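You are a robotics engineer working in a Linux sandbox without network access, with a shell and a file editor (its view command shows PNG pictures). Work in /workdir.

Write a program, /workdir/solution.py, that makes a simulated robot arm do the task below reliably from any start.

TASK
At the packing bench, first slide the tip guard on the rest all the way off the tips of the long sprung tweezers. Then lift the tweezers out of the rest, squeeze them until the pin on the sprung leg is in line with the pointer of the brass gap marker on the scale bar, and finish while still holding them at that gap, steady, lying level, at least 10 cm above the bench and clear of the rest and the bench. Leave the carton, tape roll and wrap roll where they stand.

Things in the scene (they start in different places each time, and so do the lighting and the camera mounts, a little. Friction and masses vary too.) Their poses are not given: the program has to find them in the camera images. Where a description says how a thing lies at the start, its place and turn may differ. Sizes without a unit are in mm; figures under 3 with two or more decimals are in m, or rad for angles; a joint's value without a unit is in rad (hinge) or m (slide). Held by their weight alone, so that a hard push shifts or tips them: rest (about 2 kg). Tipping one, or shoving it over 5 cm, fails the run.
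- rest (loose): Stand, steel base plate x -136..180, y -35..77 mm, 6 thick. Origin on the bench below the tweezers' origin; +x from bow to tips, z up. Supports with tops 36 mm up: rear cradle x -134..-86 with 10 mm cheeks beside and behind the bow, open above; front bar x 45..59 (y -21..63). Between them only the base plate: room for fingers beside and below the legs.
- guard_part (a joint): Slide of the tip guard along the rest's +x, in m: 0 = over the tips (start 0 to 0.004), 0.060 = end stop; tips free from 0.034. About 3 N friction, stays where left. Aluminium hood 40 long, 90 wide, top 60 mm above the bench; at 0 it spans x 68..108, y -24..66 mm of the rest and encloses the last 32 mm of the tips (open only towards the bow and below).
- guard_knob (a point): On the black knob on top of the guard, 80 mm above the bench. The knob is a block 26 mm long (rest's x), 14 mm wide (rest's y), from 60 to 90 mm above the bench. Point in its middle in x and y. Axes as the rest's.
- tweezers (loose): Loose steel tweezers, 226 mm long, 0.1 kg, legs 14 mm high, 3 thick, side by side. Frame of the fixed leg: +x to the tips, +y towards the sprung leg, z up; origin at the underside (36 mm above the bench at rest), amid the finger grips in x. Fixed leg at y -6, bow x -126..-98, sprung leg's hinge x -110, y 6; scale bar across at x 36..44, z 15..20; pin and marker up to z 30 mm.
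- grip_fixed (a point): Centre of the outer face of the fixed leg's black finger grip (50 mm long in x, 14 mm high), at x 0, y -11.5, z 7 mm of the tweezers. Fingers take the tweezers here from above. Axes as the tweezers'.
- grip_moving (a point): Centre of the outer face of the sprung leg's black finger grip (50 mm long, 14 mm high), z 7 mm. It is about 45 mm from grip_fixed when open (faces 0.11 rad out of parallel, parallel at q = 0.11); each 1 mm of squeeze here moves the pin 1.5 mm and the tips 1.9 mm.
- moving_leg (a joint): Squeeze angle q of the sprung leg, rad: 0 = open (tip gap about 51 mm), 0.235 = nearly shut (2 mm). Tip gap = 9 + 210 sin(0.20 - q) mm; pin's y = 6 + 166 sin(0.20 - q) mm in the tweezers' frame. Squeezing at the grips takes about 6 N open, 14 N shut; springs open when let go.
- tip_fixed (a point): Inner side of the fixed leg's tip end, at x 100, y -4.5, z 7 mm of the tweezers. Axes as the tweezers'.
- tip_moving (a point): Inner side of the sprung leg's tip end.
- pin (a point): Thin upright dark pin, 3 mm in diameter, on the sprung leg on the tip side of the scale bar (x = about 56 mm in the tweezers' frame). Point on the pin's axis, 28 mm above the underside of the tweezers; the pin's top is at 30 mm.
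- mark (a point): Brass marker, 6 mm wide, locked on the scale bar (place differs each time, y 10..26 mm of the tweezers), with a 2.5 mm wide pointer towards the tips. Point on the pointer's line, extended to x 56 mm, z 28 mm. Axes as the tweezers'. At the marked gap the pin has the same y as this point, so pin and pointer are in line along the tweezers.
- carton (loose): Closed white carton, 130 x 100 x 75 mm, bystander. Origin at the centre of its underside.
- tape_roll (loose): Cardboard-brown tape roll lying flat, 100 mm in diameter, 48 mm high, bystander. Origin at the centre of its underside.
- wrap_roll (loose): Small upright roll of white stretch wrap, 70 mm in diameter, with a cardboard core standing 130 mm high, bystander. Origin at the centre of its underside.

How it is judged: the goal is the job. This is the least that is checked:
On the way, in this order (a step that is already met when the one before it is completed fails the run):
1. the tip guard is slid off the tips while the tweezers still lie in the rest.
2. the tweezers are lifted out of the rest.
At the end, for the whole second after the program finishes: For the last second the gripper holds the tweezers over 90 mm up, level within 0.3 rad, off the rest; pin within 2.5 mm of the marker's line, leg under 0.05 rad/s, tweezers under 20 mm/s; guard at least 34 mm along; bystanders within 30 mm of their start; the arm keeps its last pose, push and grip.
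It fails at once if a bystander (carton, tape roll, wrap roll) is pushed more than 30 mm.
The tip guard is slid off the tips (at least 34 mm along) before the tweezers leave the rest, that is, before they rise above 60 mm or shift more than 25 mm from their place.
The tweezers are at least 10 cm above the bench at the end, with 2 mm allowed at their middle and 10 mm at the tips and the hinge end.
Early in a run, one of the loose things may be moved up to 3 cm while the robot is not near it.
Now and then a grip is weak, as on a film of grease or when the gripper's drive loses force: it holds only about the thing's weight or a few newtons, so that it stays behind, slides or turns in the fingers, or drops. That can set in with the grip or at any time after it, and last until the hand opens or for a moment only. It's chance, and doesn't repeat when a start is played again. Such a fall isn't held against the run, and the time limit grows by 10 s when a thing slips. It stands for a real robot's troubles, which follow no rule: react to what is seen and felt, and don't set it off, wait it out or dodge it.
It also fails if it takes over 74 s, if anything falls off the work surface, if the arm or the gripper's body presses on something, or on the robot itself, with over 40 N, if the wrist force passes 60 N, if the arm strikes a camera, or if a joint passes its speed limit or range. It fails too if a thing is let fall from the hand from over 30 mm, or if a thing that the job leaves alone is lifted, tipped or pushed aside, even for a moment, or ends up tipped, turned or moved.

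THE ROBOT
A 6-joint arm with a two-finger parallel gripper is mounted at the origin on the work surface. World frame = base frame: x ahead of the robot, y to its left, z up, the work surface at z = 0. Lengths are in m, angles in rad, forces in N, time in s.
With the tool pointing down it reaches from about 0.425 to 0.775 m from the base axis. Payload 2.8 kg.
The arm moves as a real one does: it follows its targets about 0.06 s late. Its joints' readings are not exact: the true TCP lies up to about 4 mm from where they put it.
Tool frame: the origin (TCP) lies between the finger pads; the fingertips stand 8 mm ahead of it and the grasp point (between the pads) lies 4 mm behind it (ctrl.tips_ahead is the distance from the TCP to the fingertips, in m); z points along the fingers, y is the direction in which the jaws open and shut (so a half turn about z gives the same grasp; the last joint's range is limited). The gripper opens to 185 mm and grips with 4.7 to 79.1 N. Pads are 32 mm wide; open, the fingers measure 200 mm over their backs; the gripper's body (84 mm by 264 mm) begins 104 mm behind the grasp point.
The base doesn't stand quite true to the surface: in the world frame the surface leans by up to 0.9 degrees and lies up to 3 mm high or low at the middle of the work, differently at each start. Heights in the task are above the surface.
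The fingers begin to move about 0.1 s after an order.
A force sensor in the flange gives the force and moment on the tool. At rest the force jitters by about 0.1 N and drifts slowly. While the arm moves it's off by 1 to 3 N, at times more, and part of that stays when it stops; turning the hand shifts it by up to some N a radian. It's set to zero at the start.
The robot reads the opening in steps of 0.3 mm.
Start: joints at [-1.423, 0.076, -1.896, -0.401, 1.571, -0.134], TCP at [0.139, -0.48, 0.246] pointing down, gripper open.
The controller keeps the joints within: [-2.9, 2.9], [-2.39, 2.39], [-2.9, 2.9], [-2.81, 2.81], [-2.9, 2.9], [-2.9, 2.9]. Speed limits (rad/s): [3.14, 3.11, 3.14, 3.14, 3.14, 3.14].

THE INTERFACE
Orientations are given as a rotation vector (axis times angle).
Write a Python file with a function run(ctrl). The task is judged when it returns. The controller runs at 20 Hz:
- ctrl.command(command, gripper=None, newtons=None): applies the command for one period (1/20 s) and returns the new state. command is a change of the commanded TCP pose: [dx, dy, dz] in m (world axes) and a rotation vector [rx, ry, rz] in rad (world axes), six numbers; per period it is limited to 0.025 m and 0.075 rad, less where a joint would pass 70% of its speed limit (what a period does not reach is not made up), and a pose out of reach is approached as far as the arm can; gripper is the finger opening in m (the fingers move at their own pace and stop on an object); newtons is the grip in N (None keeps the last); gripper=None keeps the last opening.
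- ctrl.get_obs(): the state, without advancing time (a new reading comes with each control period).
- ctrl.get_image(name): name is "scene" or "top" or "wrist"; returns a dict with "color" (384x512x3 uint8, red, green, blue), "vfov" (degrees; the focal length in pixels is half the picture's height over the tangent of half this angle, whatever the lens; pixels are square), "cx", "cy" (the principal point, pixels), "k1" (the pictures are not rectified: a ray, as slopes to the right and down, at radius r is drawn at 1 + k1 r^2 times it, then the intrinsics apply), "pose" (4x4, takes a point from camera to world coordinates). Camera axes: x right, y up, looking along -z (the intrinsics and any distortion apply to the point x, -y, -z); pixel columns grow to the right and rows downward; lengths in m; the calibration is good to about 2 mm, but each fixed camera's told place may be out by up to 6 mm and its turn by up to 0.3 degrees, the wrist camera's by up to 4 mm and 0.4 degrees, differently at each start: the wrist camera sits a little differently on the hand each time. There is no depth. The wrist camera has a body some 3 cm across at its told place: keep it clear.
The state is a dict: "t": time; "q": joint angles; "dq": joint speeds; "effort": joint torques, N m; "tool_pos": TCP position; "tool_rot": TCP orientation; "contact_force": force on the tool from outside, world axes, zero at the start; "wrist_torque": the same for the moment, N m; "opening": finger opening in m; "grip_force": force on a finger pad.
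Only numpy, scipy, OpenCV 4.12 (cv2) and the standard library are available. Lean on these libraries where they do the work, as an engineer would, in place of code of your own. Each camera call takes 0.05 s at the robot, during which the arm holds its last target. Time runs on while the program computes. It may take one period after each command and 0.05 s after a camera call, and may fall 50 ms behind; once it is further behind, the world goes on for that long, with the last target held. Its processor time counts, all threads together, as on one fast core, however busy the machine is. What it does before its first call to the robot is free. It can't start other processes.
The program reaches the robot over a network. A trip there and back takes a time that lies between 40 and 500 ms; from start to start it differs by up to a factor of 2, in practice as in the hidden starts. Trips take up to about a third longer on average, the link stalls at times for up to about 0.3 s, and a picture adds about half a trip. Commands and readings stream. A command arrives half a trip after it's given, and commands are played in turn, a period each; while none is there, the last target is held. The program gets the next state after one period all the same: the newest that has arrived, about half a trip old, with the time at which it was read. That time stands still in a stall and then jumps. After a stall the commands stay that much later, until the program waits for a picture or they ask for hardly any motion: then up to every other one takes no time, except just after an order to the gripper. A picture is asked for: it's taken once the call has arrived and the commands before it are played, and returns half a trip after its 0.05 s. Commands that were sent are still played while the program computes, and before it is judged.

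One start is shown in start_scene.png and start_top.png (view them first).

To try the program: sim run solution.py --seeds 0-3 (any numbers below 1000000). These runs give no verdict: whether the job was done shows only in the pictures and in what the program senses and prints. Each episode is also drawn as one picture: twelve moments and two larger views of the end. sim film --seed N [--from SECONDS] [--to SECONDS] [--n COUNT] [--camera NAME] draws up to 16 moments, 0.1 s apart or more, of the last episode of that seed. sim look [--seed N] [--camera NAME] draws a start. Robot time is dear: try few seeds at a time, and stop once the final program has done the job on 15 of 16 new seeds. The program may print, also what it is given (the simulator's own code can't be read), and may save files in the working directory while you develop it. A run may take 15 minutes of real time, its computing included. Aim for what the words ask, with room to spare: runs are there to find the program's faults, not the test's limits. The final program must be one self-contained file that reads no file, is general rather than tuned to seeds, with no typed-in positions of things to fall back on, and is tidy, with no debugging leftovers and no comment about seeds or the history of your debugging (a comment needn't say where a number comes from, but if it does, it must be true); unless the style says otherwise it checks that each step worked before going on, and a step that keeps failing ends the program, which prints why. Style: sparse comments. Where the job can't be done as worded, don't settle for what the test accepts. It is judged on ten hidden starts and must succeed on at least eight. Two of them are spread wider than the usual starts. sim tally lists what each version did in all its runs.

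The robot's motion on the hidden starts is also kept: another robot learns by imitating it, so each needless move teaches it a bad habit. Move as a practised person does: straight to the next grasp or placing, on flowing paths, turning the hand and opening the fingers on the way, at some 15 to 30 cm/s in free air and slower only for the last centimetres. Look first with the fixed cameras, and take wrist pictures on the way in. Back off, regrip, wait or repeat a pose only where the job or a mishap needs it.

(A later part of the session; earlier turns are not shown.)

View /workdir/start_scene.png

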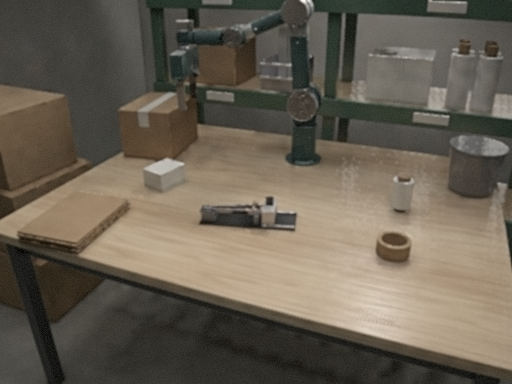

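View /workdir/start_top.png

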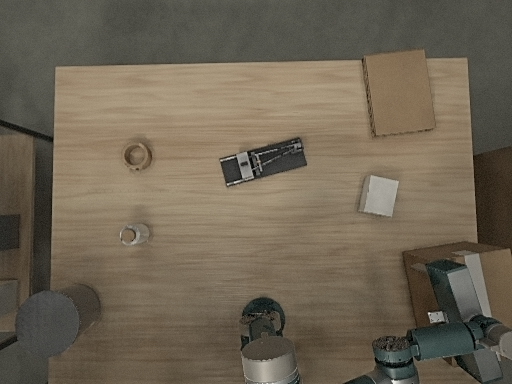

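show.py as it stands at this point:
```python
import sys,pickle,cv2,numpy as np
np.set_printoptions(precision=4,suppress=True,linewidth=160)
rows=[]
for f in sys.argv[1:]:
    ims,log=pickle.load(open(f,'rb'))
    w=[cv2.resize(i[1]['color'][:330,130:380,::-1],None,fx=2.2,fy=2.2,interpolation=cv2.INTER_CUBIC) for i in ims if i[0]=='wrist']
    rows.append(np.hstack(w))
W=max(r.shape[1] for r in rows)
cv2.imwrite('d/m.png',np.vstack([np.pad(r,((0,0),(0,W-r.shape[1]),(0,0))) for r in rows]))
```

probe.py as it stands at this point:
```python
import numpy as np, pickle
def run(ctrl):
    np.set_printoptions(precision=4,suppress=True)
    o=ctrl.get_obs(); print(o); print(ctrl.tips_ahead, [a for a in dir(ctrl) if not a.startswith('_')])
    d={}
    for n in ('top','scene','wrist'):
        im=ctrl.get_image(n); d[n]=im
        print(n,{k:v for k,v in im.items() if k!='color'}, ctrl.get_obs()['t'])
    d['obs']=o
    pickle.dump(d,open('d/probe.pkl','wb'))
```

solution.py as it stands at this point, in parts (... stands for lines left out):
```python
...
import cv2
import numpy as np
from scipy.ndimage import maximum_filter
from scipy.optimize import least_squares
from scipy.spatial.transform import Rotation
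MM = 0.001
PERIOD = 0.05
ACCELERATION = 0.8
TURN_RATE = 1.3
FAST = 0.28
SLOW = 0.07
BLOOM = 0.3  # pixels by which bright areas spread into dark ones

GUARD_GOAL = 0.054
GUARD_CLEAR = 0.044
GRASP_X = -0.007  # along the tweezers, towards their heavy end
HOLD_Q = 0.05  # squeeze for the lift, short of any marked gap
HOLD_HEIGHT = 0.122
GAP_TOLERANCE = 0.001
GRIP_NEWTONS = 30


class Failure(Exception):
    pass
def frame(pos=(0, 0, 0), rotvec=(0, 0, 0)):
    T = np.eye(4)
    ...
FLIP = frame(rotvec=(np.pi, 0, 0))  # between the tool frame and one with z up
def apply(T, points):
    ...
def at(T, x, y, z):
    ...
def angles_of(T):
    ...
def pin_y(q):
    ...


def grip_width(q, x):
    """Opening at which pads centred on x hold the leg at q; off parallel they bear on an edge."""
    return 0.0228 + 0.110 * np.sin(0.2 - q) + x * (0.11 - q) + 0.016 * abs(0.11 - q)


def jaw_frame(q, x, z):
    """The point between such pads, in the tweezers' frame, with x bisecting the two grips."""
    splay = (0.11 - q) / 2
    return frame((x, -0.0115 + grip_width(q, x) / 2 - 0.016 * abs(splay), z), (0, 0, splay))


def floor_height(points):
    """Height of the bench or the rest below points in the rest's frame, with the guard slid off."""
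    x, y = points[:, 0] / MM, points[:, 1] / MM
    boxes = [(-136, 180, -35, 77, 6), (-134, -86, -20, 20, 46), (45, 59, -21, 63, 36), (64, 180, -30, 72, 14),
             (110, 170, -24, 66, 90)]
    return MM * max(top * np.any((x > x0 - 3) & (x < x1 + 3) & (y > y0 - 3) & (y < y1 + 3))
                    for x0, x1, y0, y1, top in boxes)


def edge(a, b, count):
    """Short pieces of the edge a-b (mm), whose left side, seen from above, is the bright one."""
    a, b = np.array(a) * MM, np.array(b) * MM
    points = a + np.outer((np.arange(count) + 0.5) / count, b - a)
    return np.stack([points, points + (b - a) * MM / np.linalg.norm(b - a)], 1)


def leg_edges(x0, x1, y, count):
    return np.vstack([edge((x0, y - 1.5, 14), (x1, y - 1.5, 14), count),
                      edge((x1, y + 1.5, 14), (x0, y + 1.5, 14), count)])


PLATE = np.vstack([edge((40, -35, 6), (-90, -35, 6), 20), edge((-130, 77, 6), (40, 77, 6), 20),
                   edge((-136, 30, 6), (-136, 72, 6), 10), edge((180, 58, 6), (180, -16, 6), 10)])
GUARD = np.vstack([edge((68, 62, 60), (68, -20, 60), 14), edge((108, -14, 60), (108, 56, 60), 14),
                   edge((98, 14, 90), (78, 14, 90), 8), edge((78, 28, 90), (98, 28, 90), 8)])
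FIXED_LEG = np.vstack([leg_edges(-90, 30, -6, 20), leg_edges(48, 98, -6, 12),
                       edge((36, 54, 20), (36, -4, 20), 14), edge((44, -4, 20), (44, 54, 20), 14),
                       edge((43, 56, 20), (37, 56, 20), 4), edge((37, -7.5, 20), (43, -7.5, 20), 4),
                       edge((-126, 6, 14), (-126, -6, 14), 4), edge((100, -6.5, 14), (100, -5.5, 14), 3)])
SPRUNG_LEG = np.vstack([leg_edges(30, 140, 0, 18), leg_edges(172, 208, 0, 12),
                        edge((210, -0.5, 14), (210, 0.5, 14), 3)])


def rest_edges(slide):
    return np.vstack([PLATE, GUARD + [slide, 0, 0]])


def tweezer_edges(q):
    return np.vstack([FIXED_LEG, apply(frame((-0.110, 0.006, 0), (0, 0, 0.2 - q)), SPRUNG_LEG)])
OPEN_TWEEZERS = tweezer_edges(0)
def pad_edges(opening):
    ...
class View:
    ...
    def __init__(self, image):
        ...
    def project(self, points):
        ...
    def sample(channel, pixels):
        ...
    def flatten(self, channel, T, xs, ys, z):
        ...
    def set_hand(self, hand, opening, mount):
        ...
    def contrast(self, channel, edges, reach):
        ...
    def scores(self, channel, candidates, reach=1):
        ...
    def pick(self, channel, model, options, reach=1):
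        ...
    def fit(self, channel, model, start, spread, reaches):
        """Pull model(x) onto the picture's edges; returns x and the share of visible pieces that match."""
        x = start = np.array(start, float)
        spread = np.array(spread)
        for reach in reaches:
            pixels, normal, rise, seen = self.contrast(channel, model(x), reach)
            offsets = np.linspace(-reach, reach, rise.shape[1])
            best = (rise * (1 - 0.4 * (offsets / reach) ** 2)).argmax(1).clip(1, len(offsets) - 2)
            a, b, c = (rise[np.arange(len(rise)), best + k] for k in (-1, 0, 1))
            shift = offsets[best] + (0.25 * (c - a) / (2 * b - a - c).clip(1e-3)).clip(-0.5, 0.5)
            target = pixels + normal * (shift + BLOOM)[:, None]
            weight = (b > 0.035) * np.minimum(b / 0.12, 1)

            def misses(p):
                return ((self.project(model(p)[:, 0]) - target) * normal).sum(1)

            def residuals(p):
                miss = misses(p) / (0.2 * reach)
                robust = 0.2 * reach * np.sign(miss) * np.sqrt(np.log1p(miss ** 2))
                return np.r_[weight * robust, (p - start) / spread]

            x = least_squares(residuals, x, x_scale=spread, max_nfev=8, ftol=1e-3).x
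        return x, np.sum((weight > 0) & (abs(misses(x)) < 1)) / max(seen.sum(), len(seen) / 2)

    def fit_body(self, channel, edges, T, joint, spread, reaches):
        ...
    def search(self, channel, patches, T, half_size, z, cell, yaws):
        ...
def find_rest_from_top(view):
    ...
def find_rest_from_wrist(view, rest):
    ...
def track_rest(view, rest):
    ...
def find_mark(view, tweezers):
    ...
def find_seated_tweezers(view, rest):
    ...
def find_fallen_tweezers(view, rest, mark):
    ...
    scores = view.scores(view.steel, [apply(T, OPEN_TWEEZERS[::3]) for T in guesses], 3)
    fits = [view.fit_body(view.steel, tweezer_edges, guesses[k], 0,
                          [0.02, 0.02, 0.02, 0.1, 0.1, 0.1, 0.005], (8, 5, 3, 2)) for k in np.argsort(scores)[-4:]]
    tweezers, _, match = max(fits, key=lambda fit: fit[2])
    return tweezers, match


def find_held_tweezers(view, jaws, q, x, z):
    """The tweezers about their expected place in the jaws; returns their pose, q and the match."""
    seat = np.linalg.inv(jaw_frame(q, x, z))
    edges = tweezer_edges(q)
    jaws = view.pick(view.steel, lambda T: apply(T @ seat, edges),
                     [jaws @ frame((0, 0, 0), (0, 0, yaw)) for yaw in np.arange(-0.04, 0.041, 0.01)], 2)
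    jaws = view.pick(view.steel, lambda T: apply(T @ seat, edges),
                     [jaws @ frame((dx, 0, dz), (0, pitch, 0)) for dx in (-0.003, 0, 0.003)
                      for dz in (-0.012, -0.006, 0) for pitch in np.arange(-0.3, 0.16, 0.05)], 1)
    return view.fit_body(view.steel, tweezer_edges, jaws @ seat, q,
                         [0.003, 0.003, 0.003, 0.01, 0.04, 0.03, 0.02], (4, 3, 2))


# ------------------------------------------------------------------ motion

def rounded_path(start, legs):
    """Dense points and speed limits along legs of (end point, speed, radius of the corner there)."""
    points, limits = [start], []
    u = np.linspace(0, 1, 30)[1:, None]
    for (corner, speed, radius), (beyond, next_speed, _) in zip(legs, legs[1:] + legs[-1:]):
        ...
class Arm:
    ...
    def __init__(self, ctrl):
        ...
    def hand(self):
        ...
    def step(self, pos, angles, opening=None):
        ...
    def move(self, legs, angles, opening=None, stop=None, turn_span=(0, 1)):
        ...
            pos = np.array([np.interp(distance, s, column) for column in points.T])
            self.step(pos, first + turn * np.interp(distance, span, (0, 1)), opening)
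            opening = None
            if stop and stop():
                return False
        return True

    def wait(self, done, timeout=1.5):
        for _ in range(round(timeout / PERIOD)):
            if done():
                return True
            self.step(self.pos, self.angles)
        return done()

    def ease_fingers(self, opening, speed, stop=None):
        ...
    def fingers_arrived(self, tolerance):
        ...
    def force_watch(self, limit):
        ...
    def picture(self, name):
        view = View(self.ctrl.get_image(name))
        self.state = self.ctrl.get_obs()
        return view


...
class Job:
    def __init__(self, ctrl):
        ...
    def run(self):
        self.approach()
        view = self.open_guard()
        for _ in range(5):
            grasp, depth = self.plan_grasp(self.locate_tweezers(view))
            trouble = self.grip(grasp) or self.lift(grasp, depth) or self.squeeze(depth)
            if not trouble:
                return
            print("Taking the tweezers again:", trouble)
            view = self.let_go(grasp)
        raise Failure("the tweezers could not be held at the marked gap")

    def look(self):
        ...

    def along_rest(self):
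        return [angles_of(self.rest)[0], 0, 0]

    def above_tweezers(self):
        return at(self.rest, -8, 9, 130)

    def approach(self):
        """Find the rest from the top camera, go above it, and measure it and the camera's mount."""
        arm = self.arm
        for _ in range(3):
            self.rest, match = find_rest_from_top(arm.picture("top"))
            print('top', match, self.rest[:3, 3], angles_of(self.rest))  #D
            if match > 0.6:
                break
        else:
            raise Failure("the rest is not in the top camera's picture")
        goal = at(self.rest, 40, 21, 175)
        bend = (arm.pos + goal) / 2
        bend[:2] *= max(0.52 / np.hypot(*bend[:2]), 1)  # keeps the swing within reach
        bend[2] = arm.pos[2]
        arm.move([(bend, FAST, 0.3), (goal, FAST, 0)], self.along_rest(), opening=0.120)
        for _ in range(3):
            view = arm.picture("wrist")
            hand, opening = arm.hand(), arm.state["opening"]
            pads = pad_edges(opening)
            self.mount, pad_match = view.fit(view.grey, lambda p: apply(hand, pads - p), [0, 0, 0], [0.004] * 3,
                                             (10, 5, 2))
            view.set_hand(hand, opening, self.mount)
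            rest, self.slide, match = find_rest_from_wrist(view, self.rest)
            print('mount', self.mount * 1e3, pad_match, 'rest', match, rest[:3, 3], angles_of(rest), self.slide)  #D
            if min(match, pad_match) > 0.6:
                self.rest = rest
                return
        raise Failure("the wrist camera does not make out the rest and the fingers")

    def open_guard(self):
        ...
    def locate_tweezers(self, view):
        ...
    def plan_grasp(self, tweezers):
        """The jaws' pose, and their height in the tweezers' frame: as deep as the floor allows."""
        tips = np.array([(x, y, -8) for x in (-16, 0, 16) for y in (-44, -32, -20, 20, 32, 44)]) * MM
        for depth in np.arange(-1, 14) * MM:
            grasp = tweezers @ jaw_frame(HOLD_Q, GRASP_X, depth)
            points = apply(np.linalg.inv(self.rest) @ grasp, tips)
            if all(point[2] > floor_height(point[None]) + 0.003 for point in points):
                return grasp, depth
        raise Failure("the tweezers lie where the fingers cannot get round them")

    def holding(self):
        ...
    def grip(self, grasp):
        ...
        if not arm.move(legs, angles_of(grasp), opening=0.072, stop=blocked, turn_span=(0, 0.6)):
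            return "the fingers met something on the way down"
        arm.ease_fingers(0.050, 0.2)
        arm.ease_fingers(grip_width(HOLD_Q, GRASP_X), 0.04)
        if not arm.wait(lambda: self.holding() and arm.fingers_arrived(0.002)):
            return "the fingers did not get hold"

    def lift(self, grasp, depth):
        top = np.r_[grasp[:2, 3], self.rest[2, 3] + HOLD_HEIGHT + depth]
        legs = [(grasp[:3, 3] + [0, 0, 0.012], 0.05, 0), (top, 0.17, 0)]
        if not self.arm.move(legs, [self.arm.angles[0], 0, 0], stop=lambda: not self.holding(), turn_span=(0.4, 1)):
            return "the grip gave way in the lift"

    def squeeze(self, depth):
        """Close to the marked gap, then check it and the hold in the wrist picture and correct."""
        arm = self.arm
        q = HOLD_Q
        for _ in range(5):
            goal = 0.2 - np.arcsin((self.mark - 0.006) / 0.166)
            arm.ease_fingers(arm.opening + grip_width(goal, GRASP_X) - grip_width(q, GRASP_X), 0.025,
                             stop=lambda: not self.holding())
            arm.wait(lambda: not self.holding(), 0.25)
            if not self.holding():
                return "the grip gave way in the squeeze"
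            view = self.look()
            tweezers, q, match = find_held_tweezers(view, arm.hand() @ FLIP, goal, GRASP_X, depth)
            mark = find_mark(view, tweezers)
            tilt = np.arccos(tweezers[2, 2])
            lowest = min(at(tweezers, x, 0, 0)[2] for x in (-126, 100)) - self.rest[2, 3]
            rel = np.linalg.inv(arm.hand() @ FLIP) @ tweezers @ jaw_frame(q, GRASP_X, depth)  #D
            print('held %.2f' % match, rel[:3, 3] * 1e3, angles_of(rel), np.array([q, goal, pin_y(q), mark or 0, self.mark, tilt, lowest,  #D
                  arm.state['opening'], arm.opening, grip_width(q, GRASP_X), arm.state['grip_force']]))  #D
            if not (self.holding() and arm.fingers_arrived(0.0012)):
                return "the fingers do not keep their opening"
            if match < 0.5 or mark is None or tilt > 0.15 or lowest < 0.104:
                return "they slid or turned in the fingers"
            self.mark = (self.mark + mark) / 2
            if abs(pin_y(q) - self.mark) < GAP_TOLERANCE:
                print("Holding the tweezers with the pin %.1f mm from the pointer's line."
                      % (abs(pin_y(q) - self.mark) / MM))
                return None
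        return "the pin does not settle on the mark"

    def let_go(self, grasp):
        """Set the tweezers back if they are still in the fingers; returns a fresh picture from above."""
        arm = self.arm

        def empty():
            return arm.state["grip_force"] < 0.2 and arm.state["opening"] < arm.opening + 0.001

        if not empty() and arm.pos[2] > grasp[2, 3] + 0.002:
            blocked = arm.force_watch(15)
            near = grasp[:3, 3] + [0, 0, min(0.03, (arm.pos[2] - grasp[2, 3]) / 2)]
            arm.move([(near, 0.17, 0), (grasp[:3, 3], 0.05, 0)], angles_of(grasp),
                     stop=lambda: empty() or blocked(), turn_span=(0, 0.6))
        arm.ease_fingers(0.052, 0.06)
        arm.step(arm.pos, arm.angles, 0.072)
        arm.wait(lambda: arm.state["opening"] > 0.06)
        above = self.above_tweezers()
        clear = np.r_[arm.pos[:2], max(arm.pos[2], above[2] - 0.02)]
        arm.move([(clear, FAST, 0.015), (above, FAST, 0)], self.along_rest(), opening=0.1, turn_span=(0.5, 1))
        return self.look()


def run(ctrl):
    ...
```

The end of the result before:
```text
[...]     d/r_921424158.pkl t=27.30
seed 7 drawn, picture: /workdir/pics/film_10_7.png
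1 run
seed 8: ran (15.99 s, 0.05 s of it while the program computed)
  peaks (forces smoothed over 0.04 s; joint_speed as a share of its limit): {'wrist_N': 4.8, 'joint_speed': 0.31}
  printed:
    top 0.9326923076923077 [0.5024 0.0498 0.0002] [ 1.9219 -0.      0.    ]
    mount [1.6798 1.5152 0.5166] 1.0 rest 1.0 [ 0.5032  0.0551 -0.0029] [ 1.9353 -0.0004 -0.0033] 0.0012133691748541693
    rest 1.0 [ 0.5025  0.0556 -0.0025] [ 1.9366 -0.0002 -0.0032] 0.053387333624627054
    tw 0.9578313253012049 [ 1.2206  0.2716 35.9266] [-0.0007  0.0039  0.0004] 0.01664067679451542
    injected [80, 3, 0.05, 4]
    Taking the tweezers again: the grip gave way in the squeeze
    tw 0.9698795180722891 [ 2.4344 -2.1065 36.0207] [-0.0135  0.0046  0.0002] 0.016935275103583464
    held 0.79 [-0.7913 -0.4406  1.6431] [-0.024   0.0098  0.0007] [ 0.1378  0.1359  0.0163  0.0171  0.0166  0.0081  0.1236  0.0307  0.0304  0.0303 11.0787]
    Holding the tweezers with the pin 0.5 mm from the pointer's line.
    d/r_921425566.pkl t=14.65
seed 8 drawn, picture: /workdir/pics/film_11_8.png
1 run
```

```bash
cd /workdir; sed -i 's/fx=2.2,fy=2.2/fx=Z,fy=Z/; s/^rows=\[\]/rows=[]; import os; Z=float(os.environ.get("Z",2.2))/' show.py; python3 - <<'E'
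import pickle,cv2,numpy as np
rows=[]
for f,idx in (('d/r_921421673.pkl',(3,4,5,7,8)),('d/r_921424158.pkl',(3,4,6,7,8))):
    ims,log=pickle.load(open(f,'rb'))
    rows.append(np.hstack([cv2.resize(ims[i][1]['color'][:330,150:370,::-1],None,fx=2,fy=2,interpolation=cv2.INTER_CUBIC) for i in idx]))
cv2.imwrite('d/m.png',np.vstack(rows))
E
```

View /workdir/d/m.png

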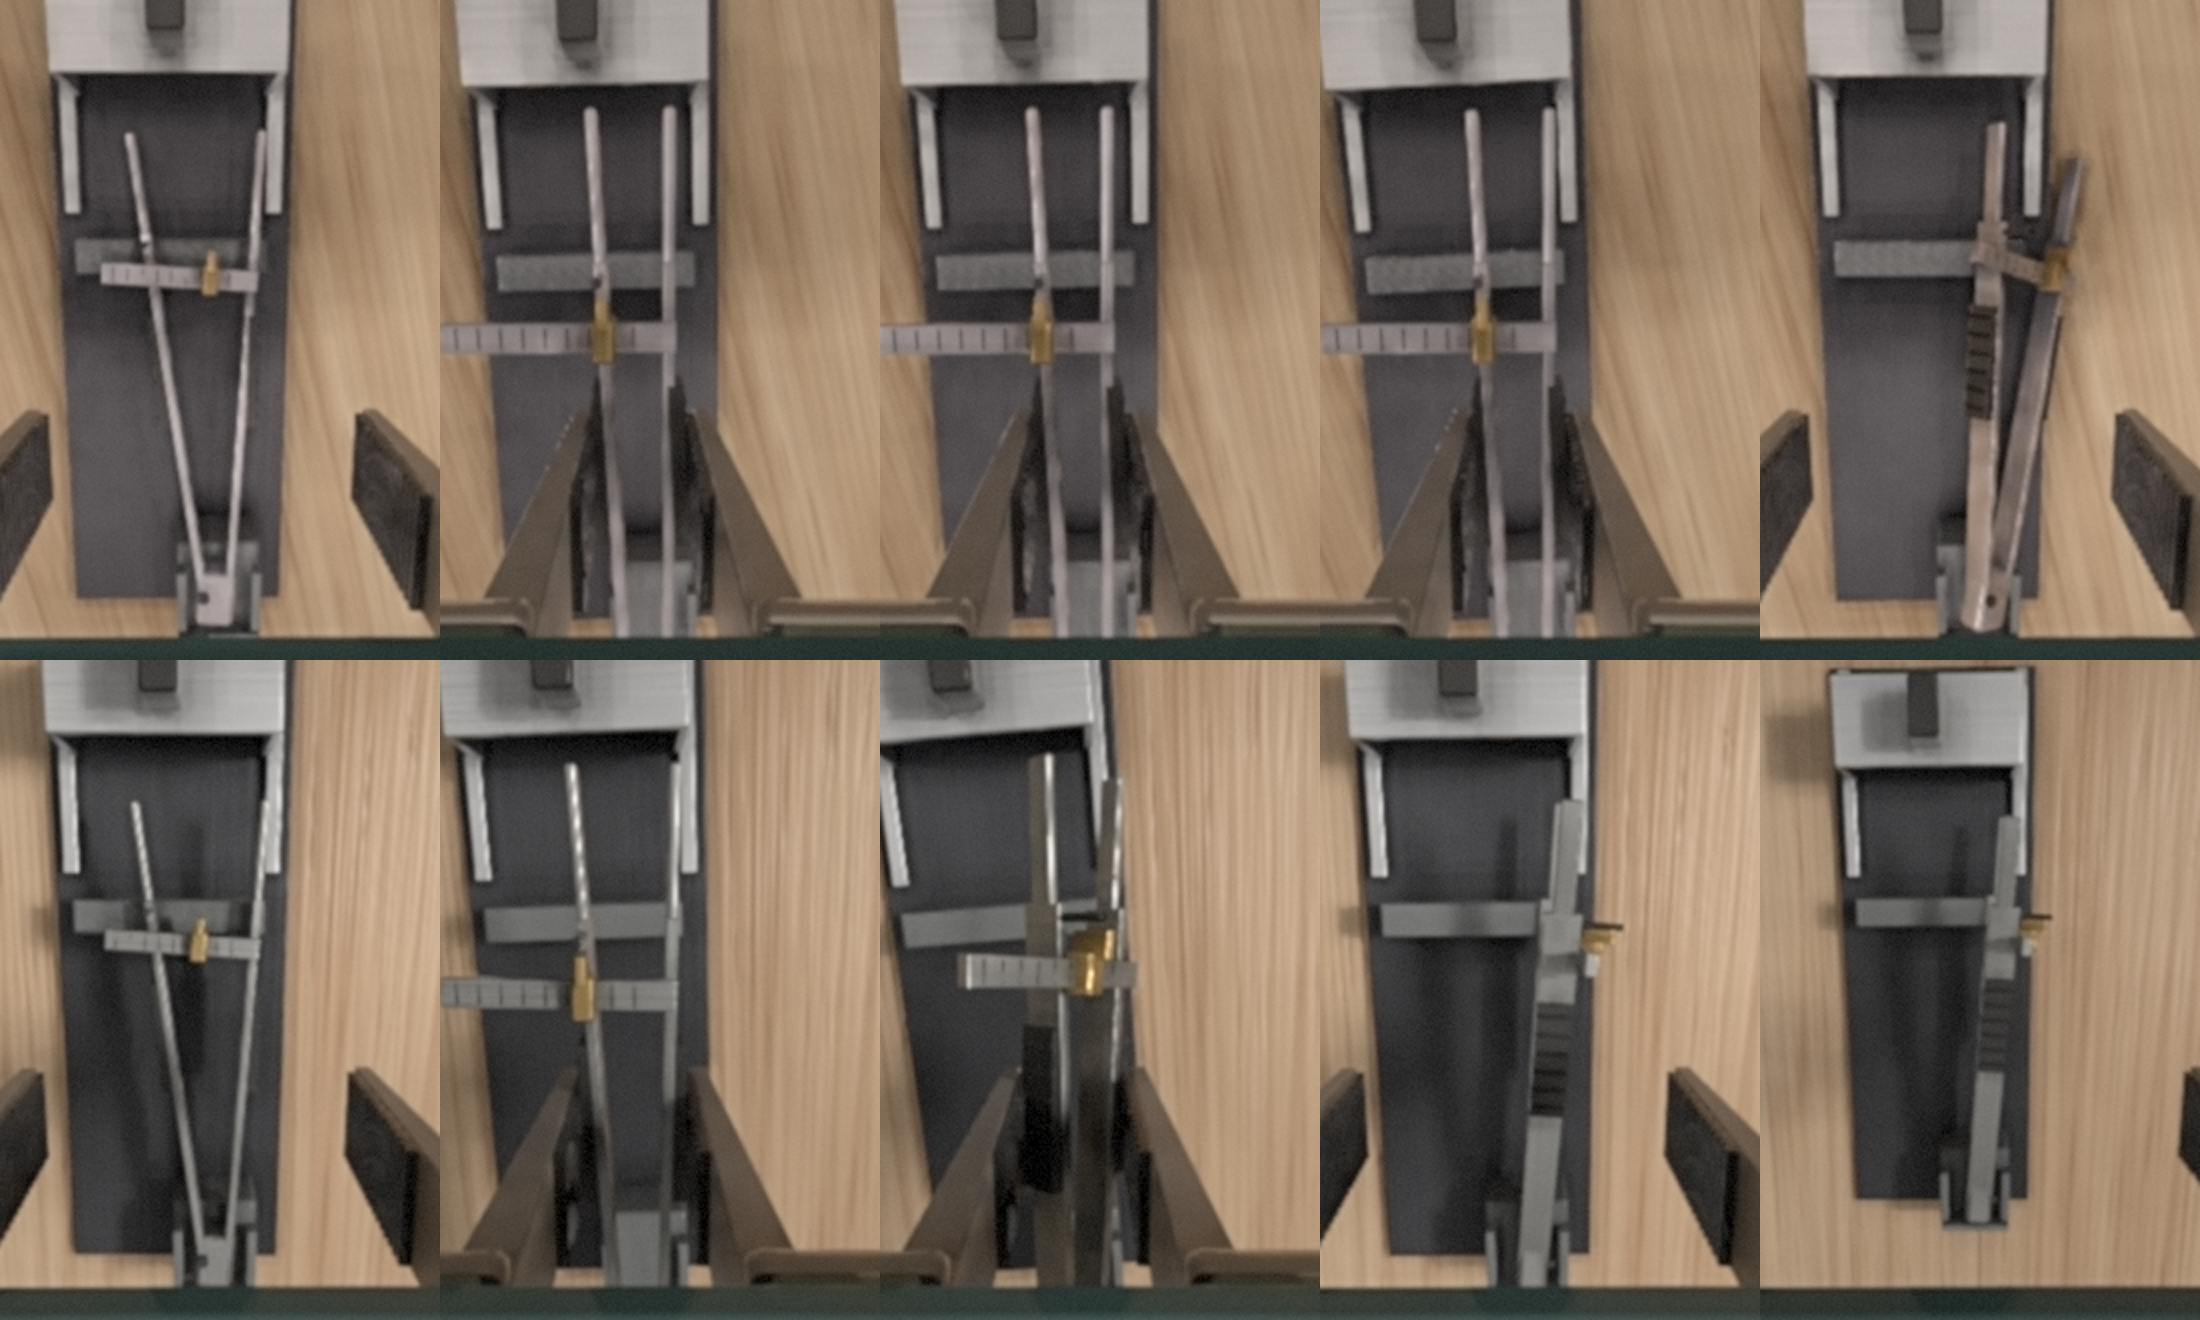

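```bash
cd /workdir; python3 - <<'E'
s=open('solution.py').read()
a=s.index("def leg_edges"); b=s.index("def rest_edges")
s=s[:a]+'''def leg_edges(x0, x1, y, z, count):
    return np.vstack([edge((x0, y - 1.5, z), (x1, y - 1.5, z), count),
                      edge((x1, y + 1.5, z), (x0, y + 1.5, z), count)])


PLATE = np.vstack([edge((40, -35, 6), (-90, -35, 6), 20), edge((-130, 77, 6), (40, 77, 6), 20),
                   edge((-136, 30, 6), (-136, 72, 6), 10), edge((180, 58, 6), (180, -16, 6), 10)])
GUARD = np.vstack([edge((68, 62, 60), (68, -20, 60), 14), edge((108, -14, 60), (108, 56, 60), 14),
                   edge((98, 14, 90), (78, 14, 90), 8), edge((78, 28, 90), (98, 28, 90), 8)])
FIXED_LEG = np.vstack([leg_edges(-90, 32, -6, 14, 18), leg_edges(62, 98, -6, 11.5, 10),
                       edge((36, 54, 20), (36, -4, 20), 14), edge((44, -4, 20), (44, 54, 20), 14),
                       edge((43, 56, 20), (37, 56, 20), 8), edge((37, -7.5, 20), (43, -7.5, 20), 8),
                       edge((-126, 6, 14), (-126, -6, 14), 4), edge((100, -6.5, 11.5), (100, -5.5, 11.5), 5)])
SPRUNG_LEG = np.vstack([leg_edges(30, 140, 0, 14, 16), leg_edges(174, 208, 0, 11.5, 10),
                        edge((210, -0.5, 11.5), (210, 0.5, 11.5), 5)])


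'''+s[b:]
open('solution.py','w').write(s)
E
cat > a4.py <<'E'
import pickle,glob,time,sys
from solution import *
np.set_printoptions(precision=3,suppress=True,linewidth=170)
def cases():
  for f in sorted(glob.glob('d/r_*.pkl')):
    ims,log=pickle.load(open(f,'rb')); W=[i for i in ims if i[0]=='wrist']
    v=View(W[0][1]);o=W[0][2];hand=frame(o['tool_pos'],o['tool_rot']);pads=pad_edges(o['opening'])
    m,_=v.fit(v.grey,lambda p:apply(hand,pads-p),[0,0,0],[.004]*3,(10,5,2))
    for k,(n,im,o) in enumerate(W):
        v=View(im);hand=frame(o['tool_pos'],o['tool_rot']);v.set_hand(hand,o['opening'],m)
        yield f,k,v,hand,o
def draw(v,E):
    c=cv2.resize(np.dstack([v.steel*1.4]*3).clip(0,255).astype(np.uint8),None,fx=3,fy=3,interpolation=cv2.INTER_CUBIC)
    for p in v.project(E[:,0]): cv2.circle(c,tuple(np.int32((p+.5)*3)),1,(0,255,0),-1)
    return c[100:960,400:880]
if __name__=='__main__':
  out=[]
  for f,k,v,hand,o in cases():
    if o['grip_force']<5 or f<'d/r_9214': continue
    qs=np.linspace(0,.23,500);q=qs[abs(grip_width(qs,GRASP_X)+.0003-o['opening']).argmin()]
    seat=np.linalg.inv(jaw_frame(q,GRASP_X,-.001));edges=tweezer_edges(q);jaws=hand@FLIP
    jaws = v.pick(v.steel, lambda T: apply(T @ seat, edges),[jaws @ frame((0, 0, 0), (0, 0, yaw)) for yaw in np.arange(-0.05, 0.041, 0.01)], 2)
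    T,q2,ma=v.fit_body(v.steel,tweezer_edges,jaws@seat,q,[0.003, 0.003, 0.005, 0.01, 0.06, 0.03, 0.01], (5, 3, 2))
    rel=np.linalg.inv(hand@FLIP)@T@jaw_frame(q2,GRASP_X,-.001)
    E=apply(T,tweezer_edges(q2));_,_,rise,seen=v.contrast(v.steel,E,3);ms=rise.argmax(1)*.5-3+BLOOM;fd=rise.max(1)>.035
    i=0;s=''
    for n in (18,18,10,10,14,14,8,8,4,5,16,16,10,10,5):
        s+=' %4.1f'%np.mean(ms[i:i+n][fd[i:i+n]]) if fd[i:i+n].any() else '   - ';i+=n
    print(f[-9:-4],k,'%.2f'%ma,rel[:3,3]*1e3,angles_of(rel),'%.3f %.3f'%(q,q2),s)
    out.append(draw(v,E))
  out+=[out[0]*0]*(-len(out)%5)
  cv2.imwrite('d/m.png',np.vstack([np.hstack(out[i:i+5]) for i in range(0,len(out),5)]))
E
python3 a4.py
```

View /workdir/d/m.png

```text
16239 2 0.74 [-0.172  0.61  -1.355] [-0.013 -0.02  -0.002] 0.161 0.157  -0.0  0.9  0.7  0.8  0.3  0.3  0.4  0.3   -  -0.2  0.5 -0.3  1.1  0.7 -0.1
16305 2 0.91 [-0.693  0.101  2.37 ] [-0.01   0.011  0.   ] 0.122 0.126   0.0 -0.5  0.2  0.0  0.2  0.1 -0.4 -0.2   -  -0.2 -0.8  0.0  0.3  0.1  0.3
16320 2 0.76 [0.03  0.018 0.057] [-0.009 -0.019 -0.001] 0.080 0.081   0.1  0.2  0.6  0.8 -0.3 -0.2  1.8 -0.0   -  -0.2  0.1  0.6  0.3  1.6 -0.2
21673 3 0.90 [-0.905  0.02   2.578] [-0.018  0.02   0.003] 0.165 0.158   1.0 -0.1  0.1  0.1  0.1  0.1 -0.0 -0.2   -   0.3 -0.2  0.0 -0.0 -0.1 -0.1
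21673 4 0.89 [-1.281  0.005  3.11 ] [-0.017  0.026  0.002] 0.172 0.164   0.8 -0.1  0.2  0.3  0.0 -0.1 -0.3 -0.2   -   0.3 -0.1 -0.1  0.0 -0.1 -0.2
21673 6 0.87 [-1.45  -0.201  1.426] [-0.019  0.022  0.001] 0.165 0.159   1.0 -0.1  0.3  0.3 -0.1 -0.1 -0.3 -0.6   -  -0.0 -0.3 -0.3 -0.1 -0.1 -0.0
24158 3 0.70 [-0.462 -0.188  1.732] [-0.023 -0.014 -0.001] 0.130 0.129  -0.1  0.6  0.7  1.9  0.3  0.3  0.2  0.2   -  -0.2 -0.6 -0.7  1.5  0.5  0.3
24158 5 0.31 [-1.12  -1.553 -0.336] [-0.025 -0.013 -0.002] 0.130 0.132   0.3  1.3  1.9  0.5 -0.7  0.3 -1.9  0.6   -   3.3 -0.2  1.3 -1.7  3.3  0.5
25566 3 0.83 [-0.526 -0.436  2.051] [-0.024  0.004 -0.001] 0.136 0.137   1.2 -0.0 -0.0  0.3  0.8  0.2 -0.4  0.4   -  -0.2  0.8 -0.5 -0.2 -0.1  0.3
```

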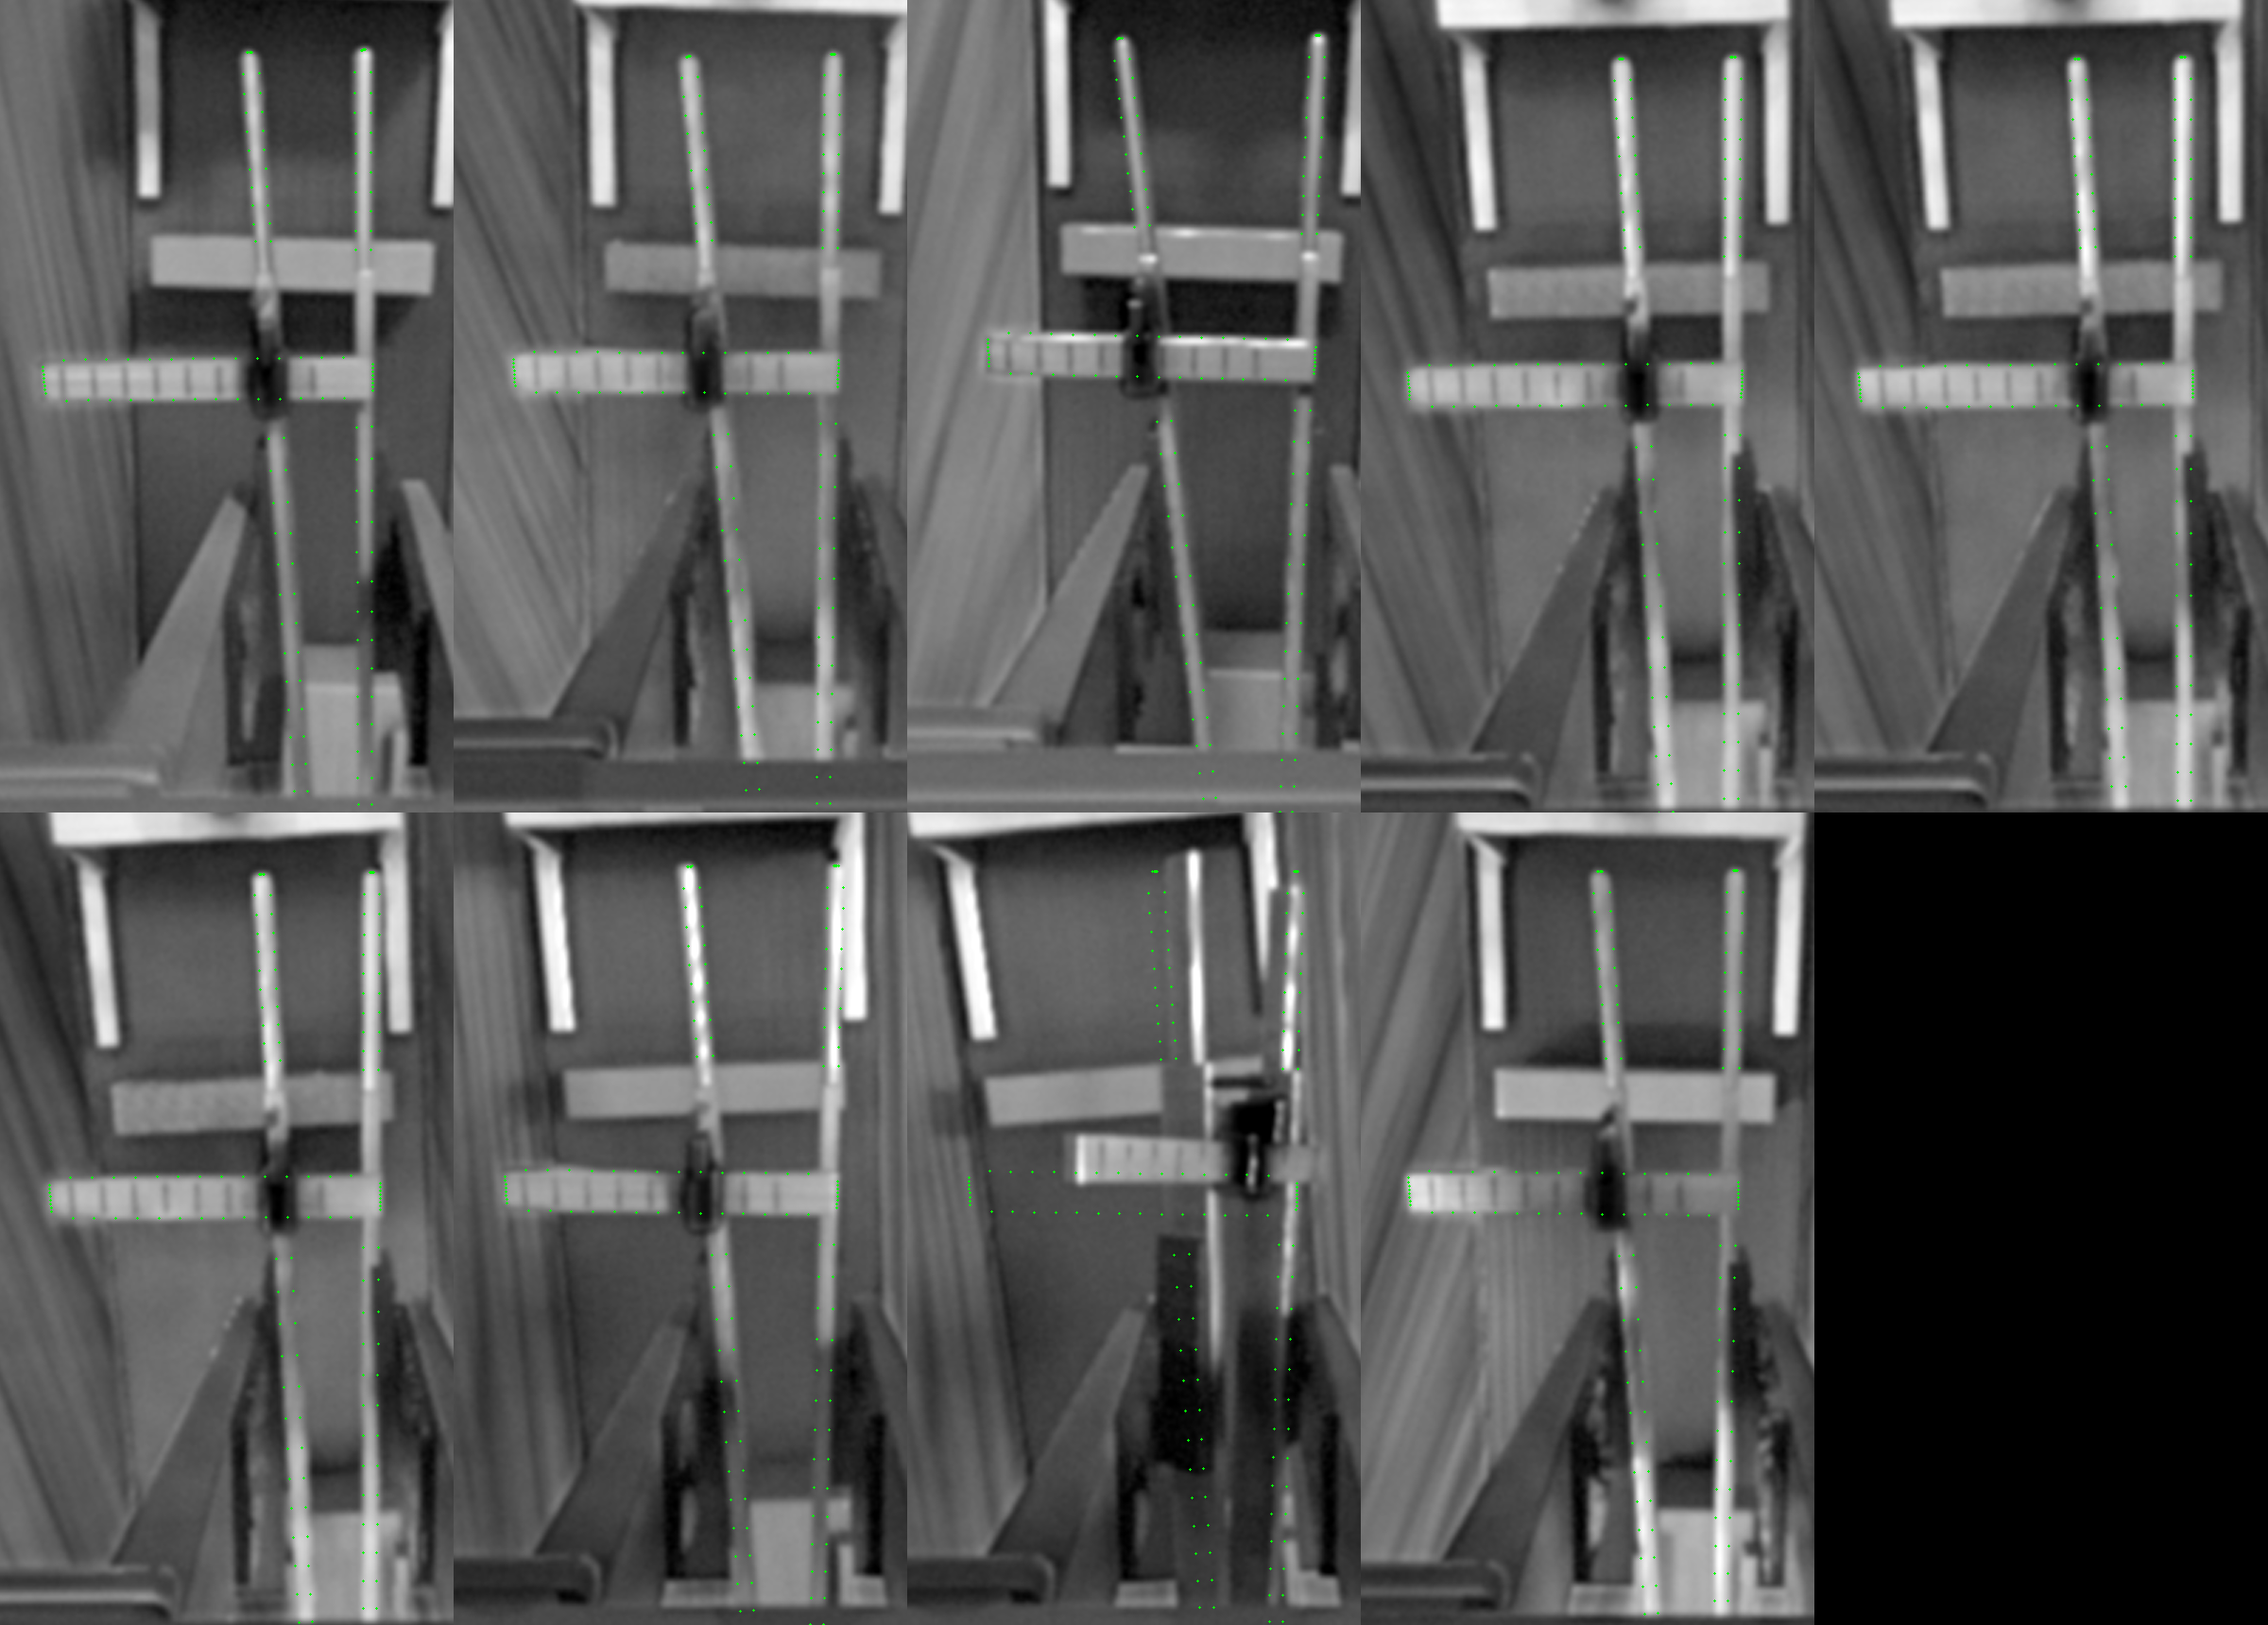

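```bash
cd /workdir; python3 - <<'E'
s=open('solution.py').read()
def rep(a,b):
    global s
    assert s.count(a)==1,a
    s=s.replace(a,b)
def between(a,b,new):
    global s
    i=s.index(a);j=s.index(b,i);s=s[:i]+new+s[j:]
rep("0.016 * abs(0.11 - q)","0.010 * abs(0.11 - q)")
between("def jaw_frame","def floor_height",'''def jaw_frame(q, x, z):
    """The point between such pads, in the tweezers' frame, with x bisecting the two grips."""
    splay = (0.11 - q) / 2
    return frame((x, -0.0115 + grip_width(q, x) / 2 - 0.010 * abs(splay), z), (0, 0, splay))


''')
rep('''        return x, np.sum((weight > 0) & (abs(misses(x)) < 1)) / max(seen.sum(), len(seen) / 2)
''','''        matched = (weight > 0) & (abs(misses(x)) < 1)
        crosswise = abs(np.diff(model(x), axis=1)[:, 0] @ np.diff(model(x)[0], axis=0)[0]) < 0.5 * MM ** 2
        return x, min(matched[part].sum() / max(seen[part].sum(), part.sum() / 3) for part in (crosswise, ~crosswise))
''')
rep('''"""Pull model(x) onto the picture's edges; returns x and the share of visible pieces that match."""''',
'''"""Pull model(x) onto the picture's edges; returns x and the share of visible pieces that match,
        lengthwise or crosswise, whichever is less."""''')
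between("def find_held_tweezers","# ------------------------------------------------------------------ motion",'''def find_held_tweezers(view, jaws, q, depth):
    """The tweezers about their expected place in the jaws; returns their pose, q and the match."""
    seat = np.linalg.inv(jaw_frame(q, GRASP_X, depth))
    edges = tweezer_edges(q)
    guess = view.pick(view.steel, lambda T: apply(T, edges),
                      [jaws @ frame(rotvec=(0, 0, yaw)) @ seat for yaw in np.arange(-0.06, 0.041, 0.01)], 2)
    return view.fit_body(view.steel, tweezer_edges, guess, q, [0.003, 0.003, 0.005, 0.01, 0.06, 0.03, 0.01], (6, 3, 2))


''')
rep("at(self.rest, 40, 21, 175)","at(self.rest, 40, 21, 155)")
rep("def wait(self, done, timeout=1.5)","def wait(self, done, timeout=2.5)")
rep("HOLD_HEIGHT = 0.122","HOLD_HEIGHT = 0.124")
rep('''        self.state = self.ctrl.get_obs()
        return view
''','''        self.state = self.ctrl.get_obs()
        return view
''')
rep("tweezers @ jaw_frame(HOLD_Q, GRASP_X, depth)","tweezers @ jaw_frame(0, GRASP_X, depth)")
rep("view = self.let_go(grasp)","view = self.let_go(grasp, depth)")
rep('''    def approach(self):''','''    def seat(self, depth):
        """The jaws' pose at which open tweezers lie squarely in the rest."""
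        return self.rest @ frame((0.001, 0.001, 0.036)) @ jaw_frame(0, GRASP_X, depth)

    def approach(self):''')
between("    def lift(self","    def squeeze",'''    def lift(self, grasp, depth):
        """Lift and level, ending above the seat, where the rest would catch a fall."""
        seat = self.seat(depth)
        goal = grasp if np.linalg.norm(grasp[:2, 3] - seat[:2, 3]) < 0.007 else seat
        height = self.rest[2, 3] + HOLD_HEIGHT + depth
        legs = [(grasp[:3, 3] + [0, 0, 0.012], 0.05, 0), (np.r_[grasp[:2, 3], height], 0.17, 0.02),
                (np.r_[goal[:2, 3], height], 0.17, 0)]
        if goal is grasp:
            del legs[1]
        if not self.arm.move(legs, [angles_of(goal)[0], 0, 0], stop=lambda: not self.holding(), turn_span=(0.5, 1)):
            return "the grip gave way in the lift"

''')
rep("find_held_tweezers(view, arm.hand() @ FLIP, goal, GRASP_X, depth)","find_held_tweezers(view, arm.hand() @ FLIP, goal, depth)")
between("            tilt = np.arccos","            self.mark = (self",'''            slip = np.linalg.inv(arm.hand() @ FLIP) @ tweezers @ jaw_frame(q, GRASP_X, depth)
            print('held %.2f' % match, slip[:3, 3] * 1e3, angles_of(slip), np.array([q, goal, pin_y(q), mark or 0, self.mark,  #D
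                  arm.state['opening'], arm.opening, grip_width(q, GRASP_X), arm.state['grip_force']]))  #D
            if match < 0.45 or mark is None or np.linalg.norm(slip[:3, 3]) > 0.008 or slip[2, 2] < np.cos(0.09):
                return "they slid or turned in the fingers"
            arm.wait(lambda: arm.fingers_arrived(0.001) or not self.holding(), 0.5)
            if not (self.holding() and arm.fingers_arrived(0.001)):
                return "the fingers do not keep their opening"
''')
between("    def let_go","        arm.ease_fingers(0.052",'''    def let_go(self, grasp, depth):
        """Set the tweezers down if they are still in the fingers; returns a fresh picture from above."""
        arm = self.arm

        def empty():
            return arm.state["grip_force"] < 0.2 and arm.state["opening"] < arm.opening + 0.001

        place = min(grasp, self.seat(depth), key=lambda T: np.linalg.norm(T[:2, 3] - arm.pos[:2]))
        drop = arm.pos[2] - place[2, 3]
        if drop > 0.002 and not empty():
            blocked = arm.force_watch(15)
            legs = [(place[:3, 3] + [0, 0, share], speed, radius) for share, speed, radius in
                    ((0.8 * drop, 0.17, 0.2 * drop), (min(0.025, drop / 2), 0.17, 0), (0, SLOW, 0))]
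            arm.move(legs, angles_of(place), stop=lambda: empty() or blocked(), turn_span=(0, 0.6))
''')
open('solution.py','w').write(s)
E
for s in $(seq 100 139); do sim look --seed $s --camera top >/dev/null; done
cat > a5.py <<'E'
import pickle,glob,time
from solution import *
np.set_printoptions(precision=3,suppress=True,linewidth=170)
for f in sorted(glob.glob('d/r_*.pkl')):
    ims,log=pickle.load(open(f,'rb'))
    H=np.array([(np.linalg.inv(frame(o['tool_pos'],o['tool_rot']))@im['pose'])[:3,3]*1e3 for n,im,o in ims if n=='wrist'])
    print(f,H[0],abs(H-[77.3,1.7,-201.1]).max(0),ims[0][1]['vfov'],ims[0][1]['pose'][:3,3])
im=pickle.load(open('d/probe.pkl','rb'))['top']
out=[]
for f in sorted(glob.glob('pics/look_*.png'),key=lambda f:int(f[10:-4]))[1:]:
    im['color']=cv2.imread(f)[...,::-1];v=View(im);t=time.process_time();T,m=find_rest_from_top(v)
    print(f[10:-4],'%.2f'%m,T[:2,3],'%.0f'%np.degrees(angles_of(T)[0]),'%.2f'%(time.process_time()-t),end=' | ')
E
python3 a5.py
```

```text
d/r_921386926.pkl [  77.247    1.742 -201.687] [0.053 0.448 0.587] 60.719978506712124 [ 0.408 -0.003  1.243]
d/r_921387041.pkl [  77.12     1.529 -200.874] [0.18  0.171 0.295] 60.719978506712124 [ 0.414 -0.008  1.247]
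d/r_921416239.pkl [  77.097    1.676 -201.496] [0.203 0.079 0.396] 60.719978506712124 [ 0.408 -0.003  1.243]
d/r_921416305.pkl [  76.842    1.466 -200.886] [0.458 0.234 0.214] 60.719978506712124 [ 0.414 -0.008  1.247]
d/r_921416320.pkl [  77.3      1.566 -201.145] [0.006 0.134 0.185] 60.719978506712124 [ 0.412 -0.002  1.23 ]
d/r_921421673.pkl [  76.85     1.456 -200.684] [0.998 0.264 0.589] 60.719978506712124 [ 0.452 -0.016  1.236]
d/r_921424158.pkl [  77.08     1.406 -200.8  ] [0.866 0.294 0.568] 60.719978506712124 [ 0.39  -0.022  1.225]
d/r_921425566.pkl [  77.257    1.355 -200.283] [0.258 0.345 0.817] 60.719978506712124 [0.44  0.012 1.236]
2 0.89 [0.541 0.015] 95 0.04 | 3 1.00 [ 0.507 -0.014] 50 0.03 | 4 1.00 [ 0.511 -0.042] 79 0.03 | 5 1.00 [0.57  0.074] 67 0.03 | 6 0.81 [0.519 0.156] 106 0.03 | 7 0.71 [ 0.517 -0.029] 75 0.03 | 8 0.98 [0.556 0.151] 87 0.03 | 9 0.75 [0.506 0.072] 108 0.04 | 10 1.00 [ 0.62  -0.043] 128 0.03 | 11 0.96 [ 0.542 -0.053] 61 0.05 | 12 1.00 [0.454 0.041] 87 0.05 | 13 0.88 [0.562 0.175] 73 0.04 | 14 0.98 [0.473 0.086] 102 0.04 | 15 0.93 [ 0.538 -0.015] 43 0.04 | 16 0.66 [ 0.642 -0.072] 115 0.04 | 17 1.00 [0.518 0.027] 101 0.03 | 18 0.84 [ 0.454 -0.192] 75 0.04 | 19 0.81 [0.504 0.024] 76 0.05 | 20 0.79 [0.609 0.039] 79 0.05 | 21 1.00 [ 0.636 -0.142] 105 0.04 | 22 0.86 [ 0.651 -0.117] 85 0.04 | 23 0.71 [0.594 0.091] 88 0.04 | 24 0.75 [0.516 0.169] 98 0.04 | 25 0.93 [0.589 0.032] 106 0.04 | 26 1.00 [ 0.438 -0.191] 74 0.04 | 27 1.00 [0.524 0.052] 58 0.04 | 28 1.00 [ 0.501 -0.085] 99 0.04 | 29 0.57 [ 0.56 -0.24] 70 0.04 | 30 0.52 [ 0.674 -0.066] 105 0.04 | 31 0.64 [0.486 0.159] 128 0.03 | 32 0.83 [ 0.439 -0.06 ] 66 0.04 | 33 0.95 [0.599 0.091] 63 0.03 | 34 0.64 [ 0.64 -0.  ] 88 0.04 | 35 0.96 [ 0.603 -0.134] 110 0.04 | 36 1.00 [ 0.565 -0.033] 79 0.03 | 37 1.00 [ 0.525 -0.026] 60 0.03 | 38 1.00 [ 0.563 -0.053] 95 0.03 | 39 0.79 [0.639 0.016] 118 0.04 | 40 1.00 [ 0.666 -0.037] 87 0.03 | 41 0.88 [0.51 0.18] 143 0.03 | 42 0.95 [ 0.564 -0.148] 109 0.04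 | 43 0.96 [ 0.589 -0.088] 72 0.03 | 44 0.98 [ 0.457 -0.219] 99 0.03 | 45 1.00 [ 0.427 -0.211] 72 0.04 | 46 1.00 [0.657 0.013] 83 0.04 | 47 0.79 [ 0.491 -0.027] 94 0.03 | 48 0.98 [0.49  0.068] 125 0.03 | 49 0.98 [0.599 0.006] 111 0.04 | 50 1.00 [ 0.654 -0.037] 115 0.04 | 51 0.62 [ 0.596 -0.171] 81 0.04 | 52 1.00 [ 0.48  -0.176] 85 0.04 | 53 0.77 [0.648 0.16 ] 114 0.04 | 54 0.96 [ 0.598 -0.12 ] 72 0.04 |
```

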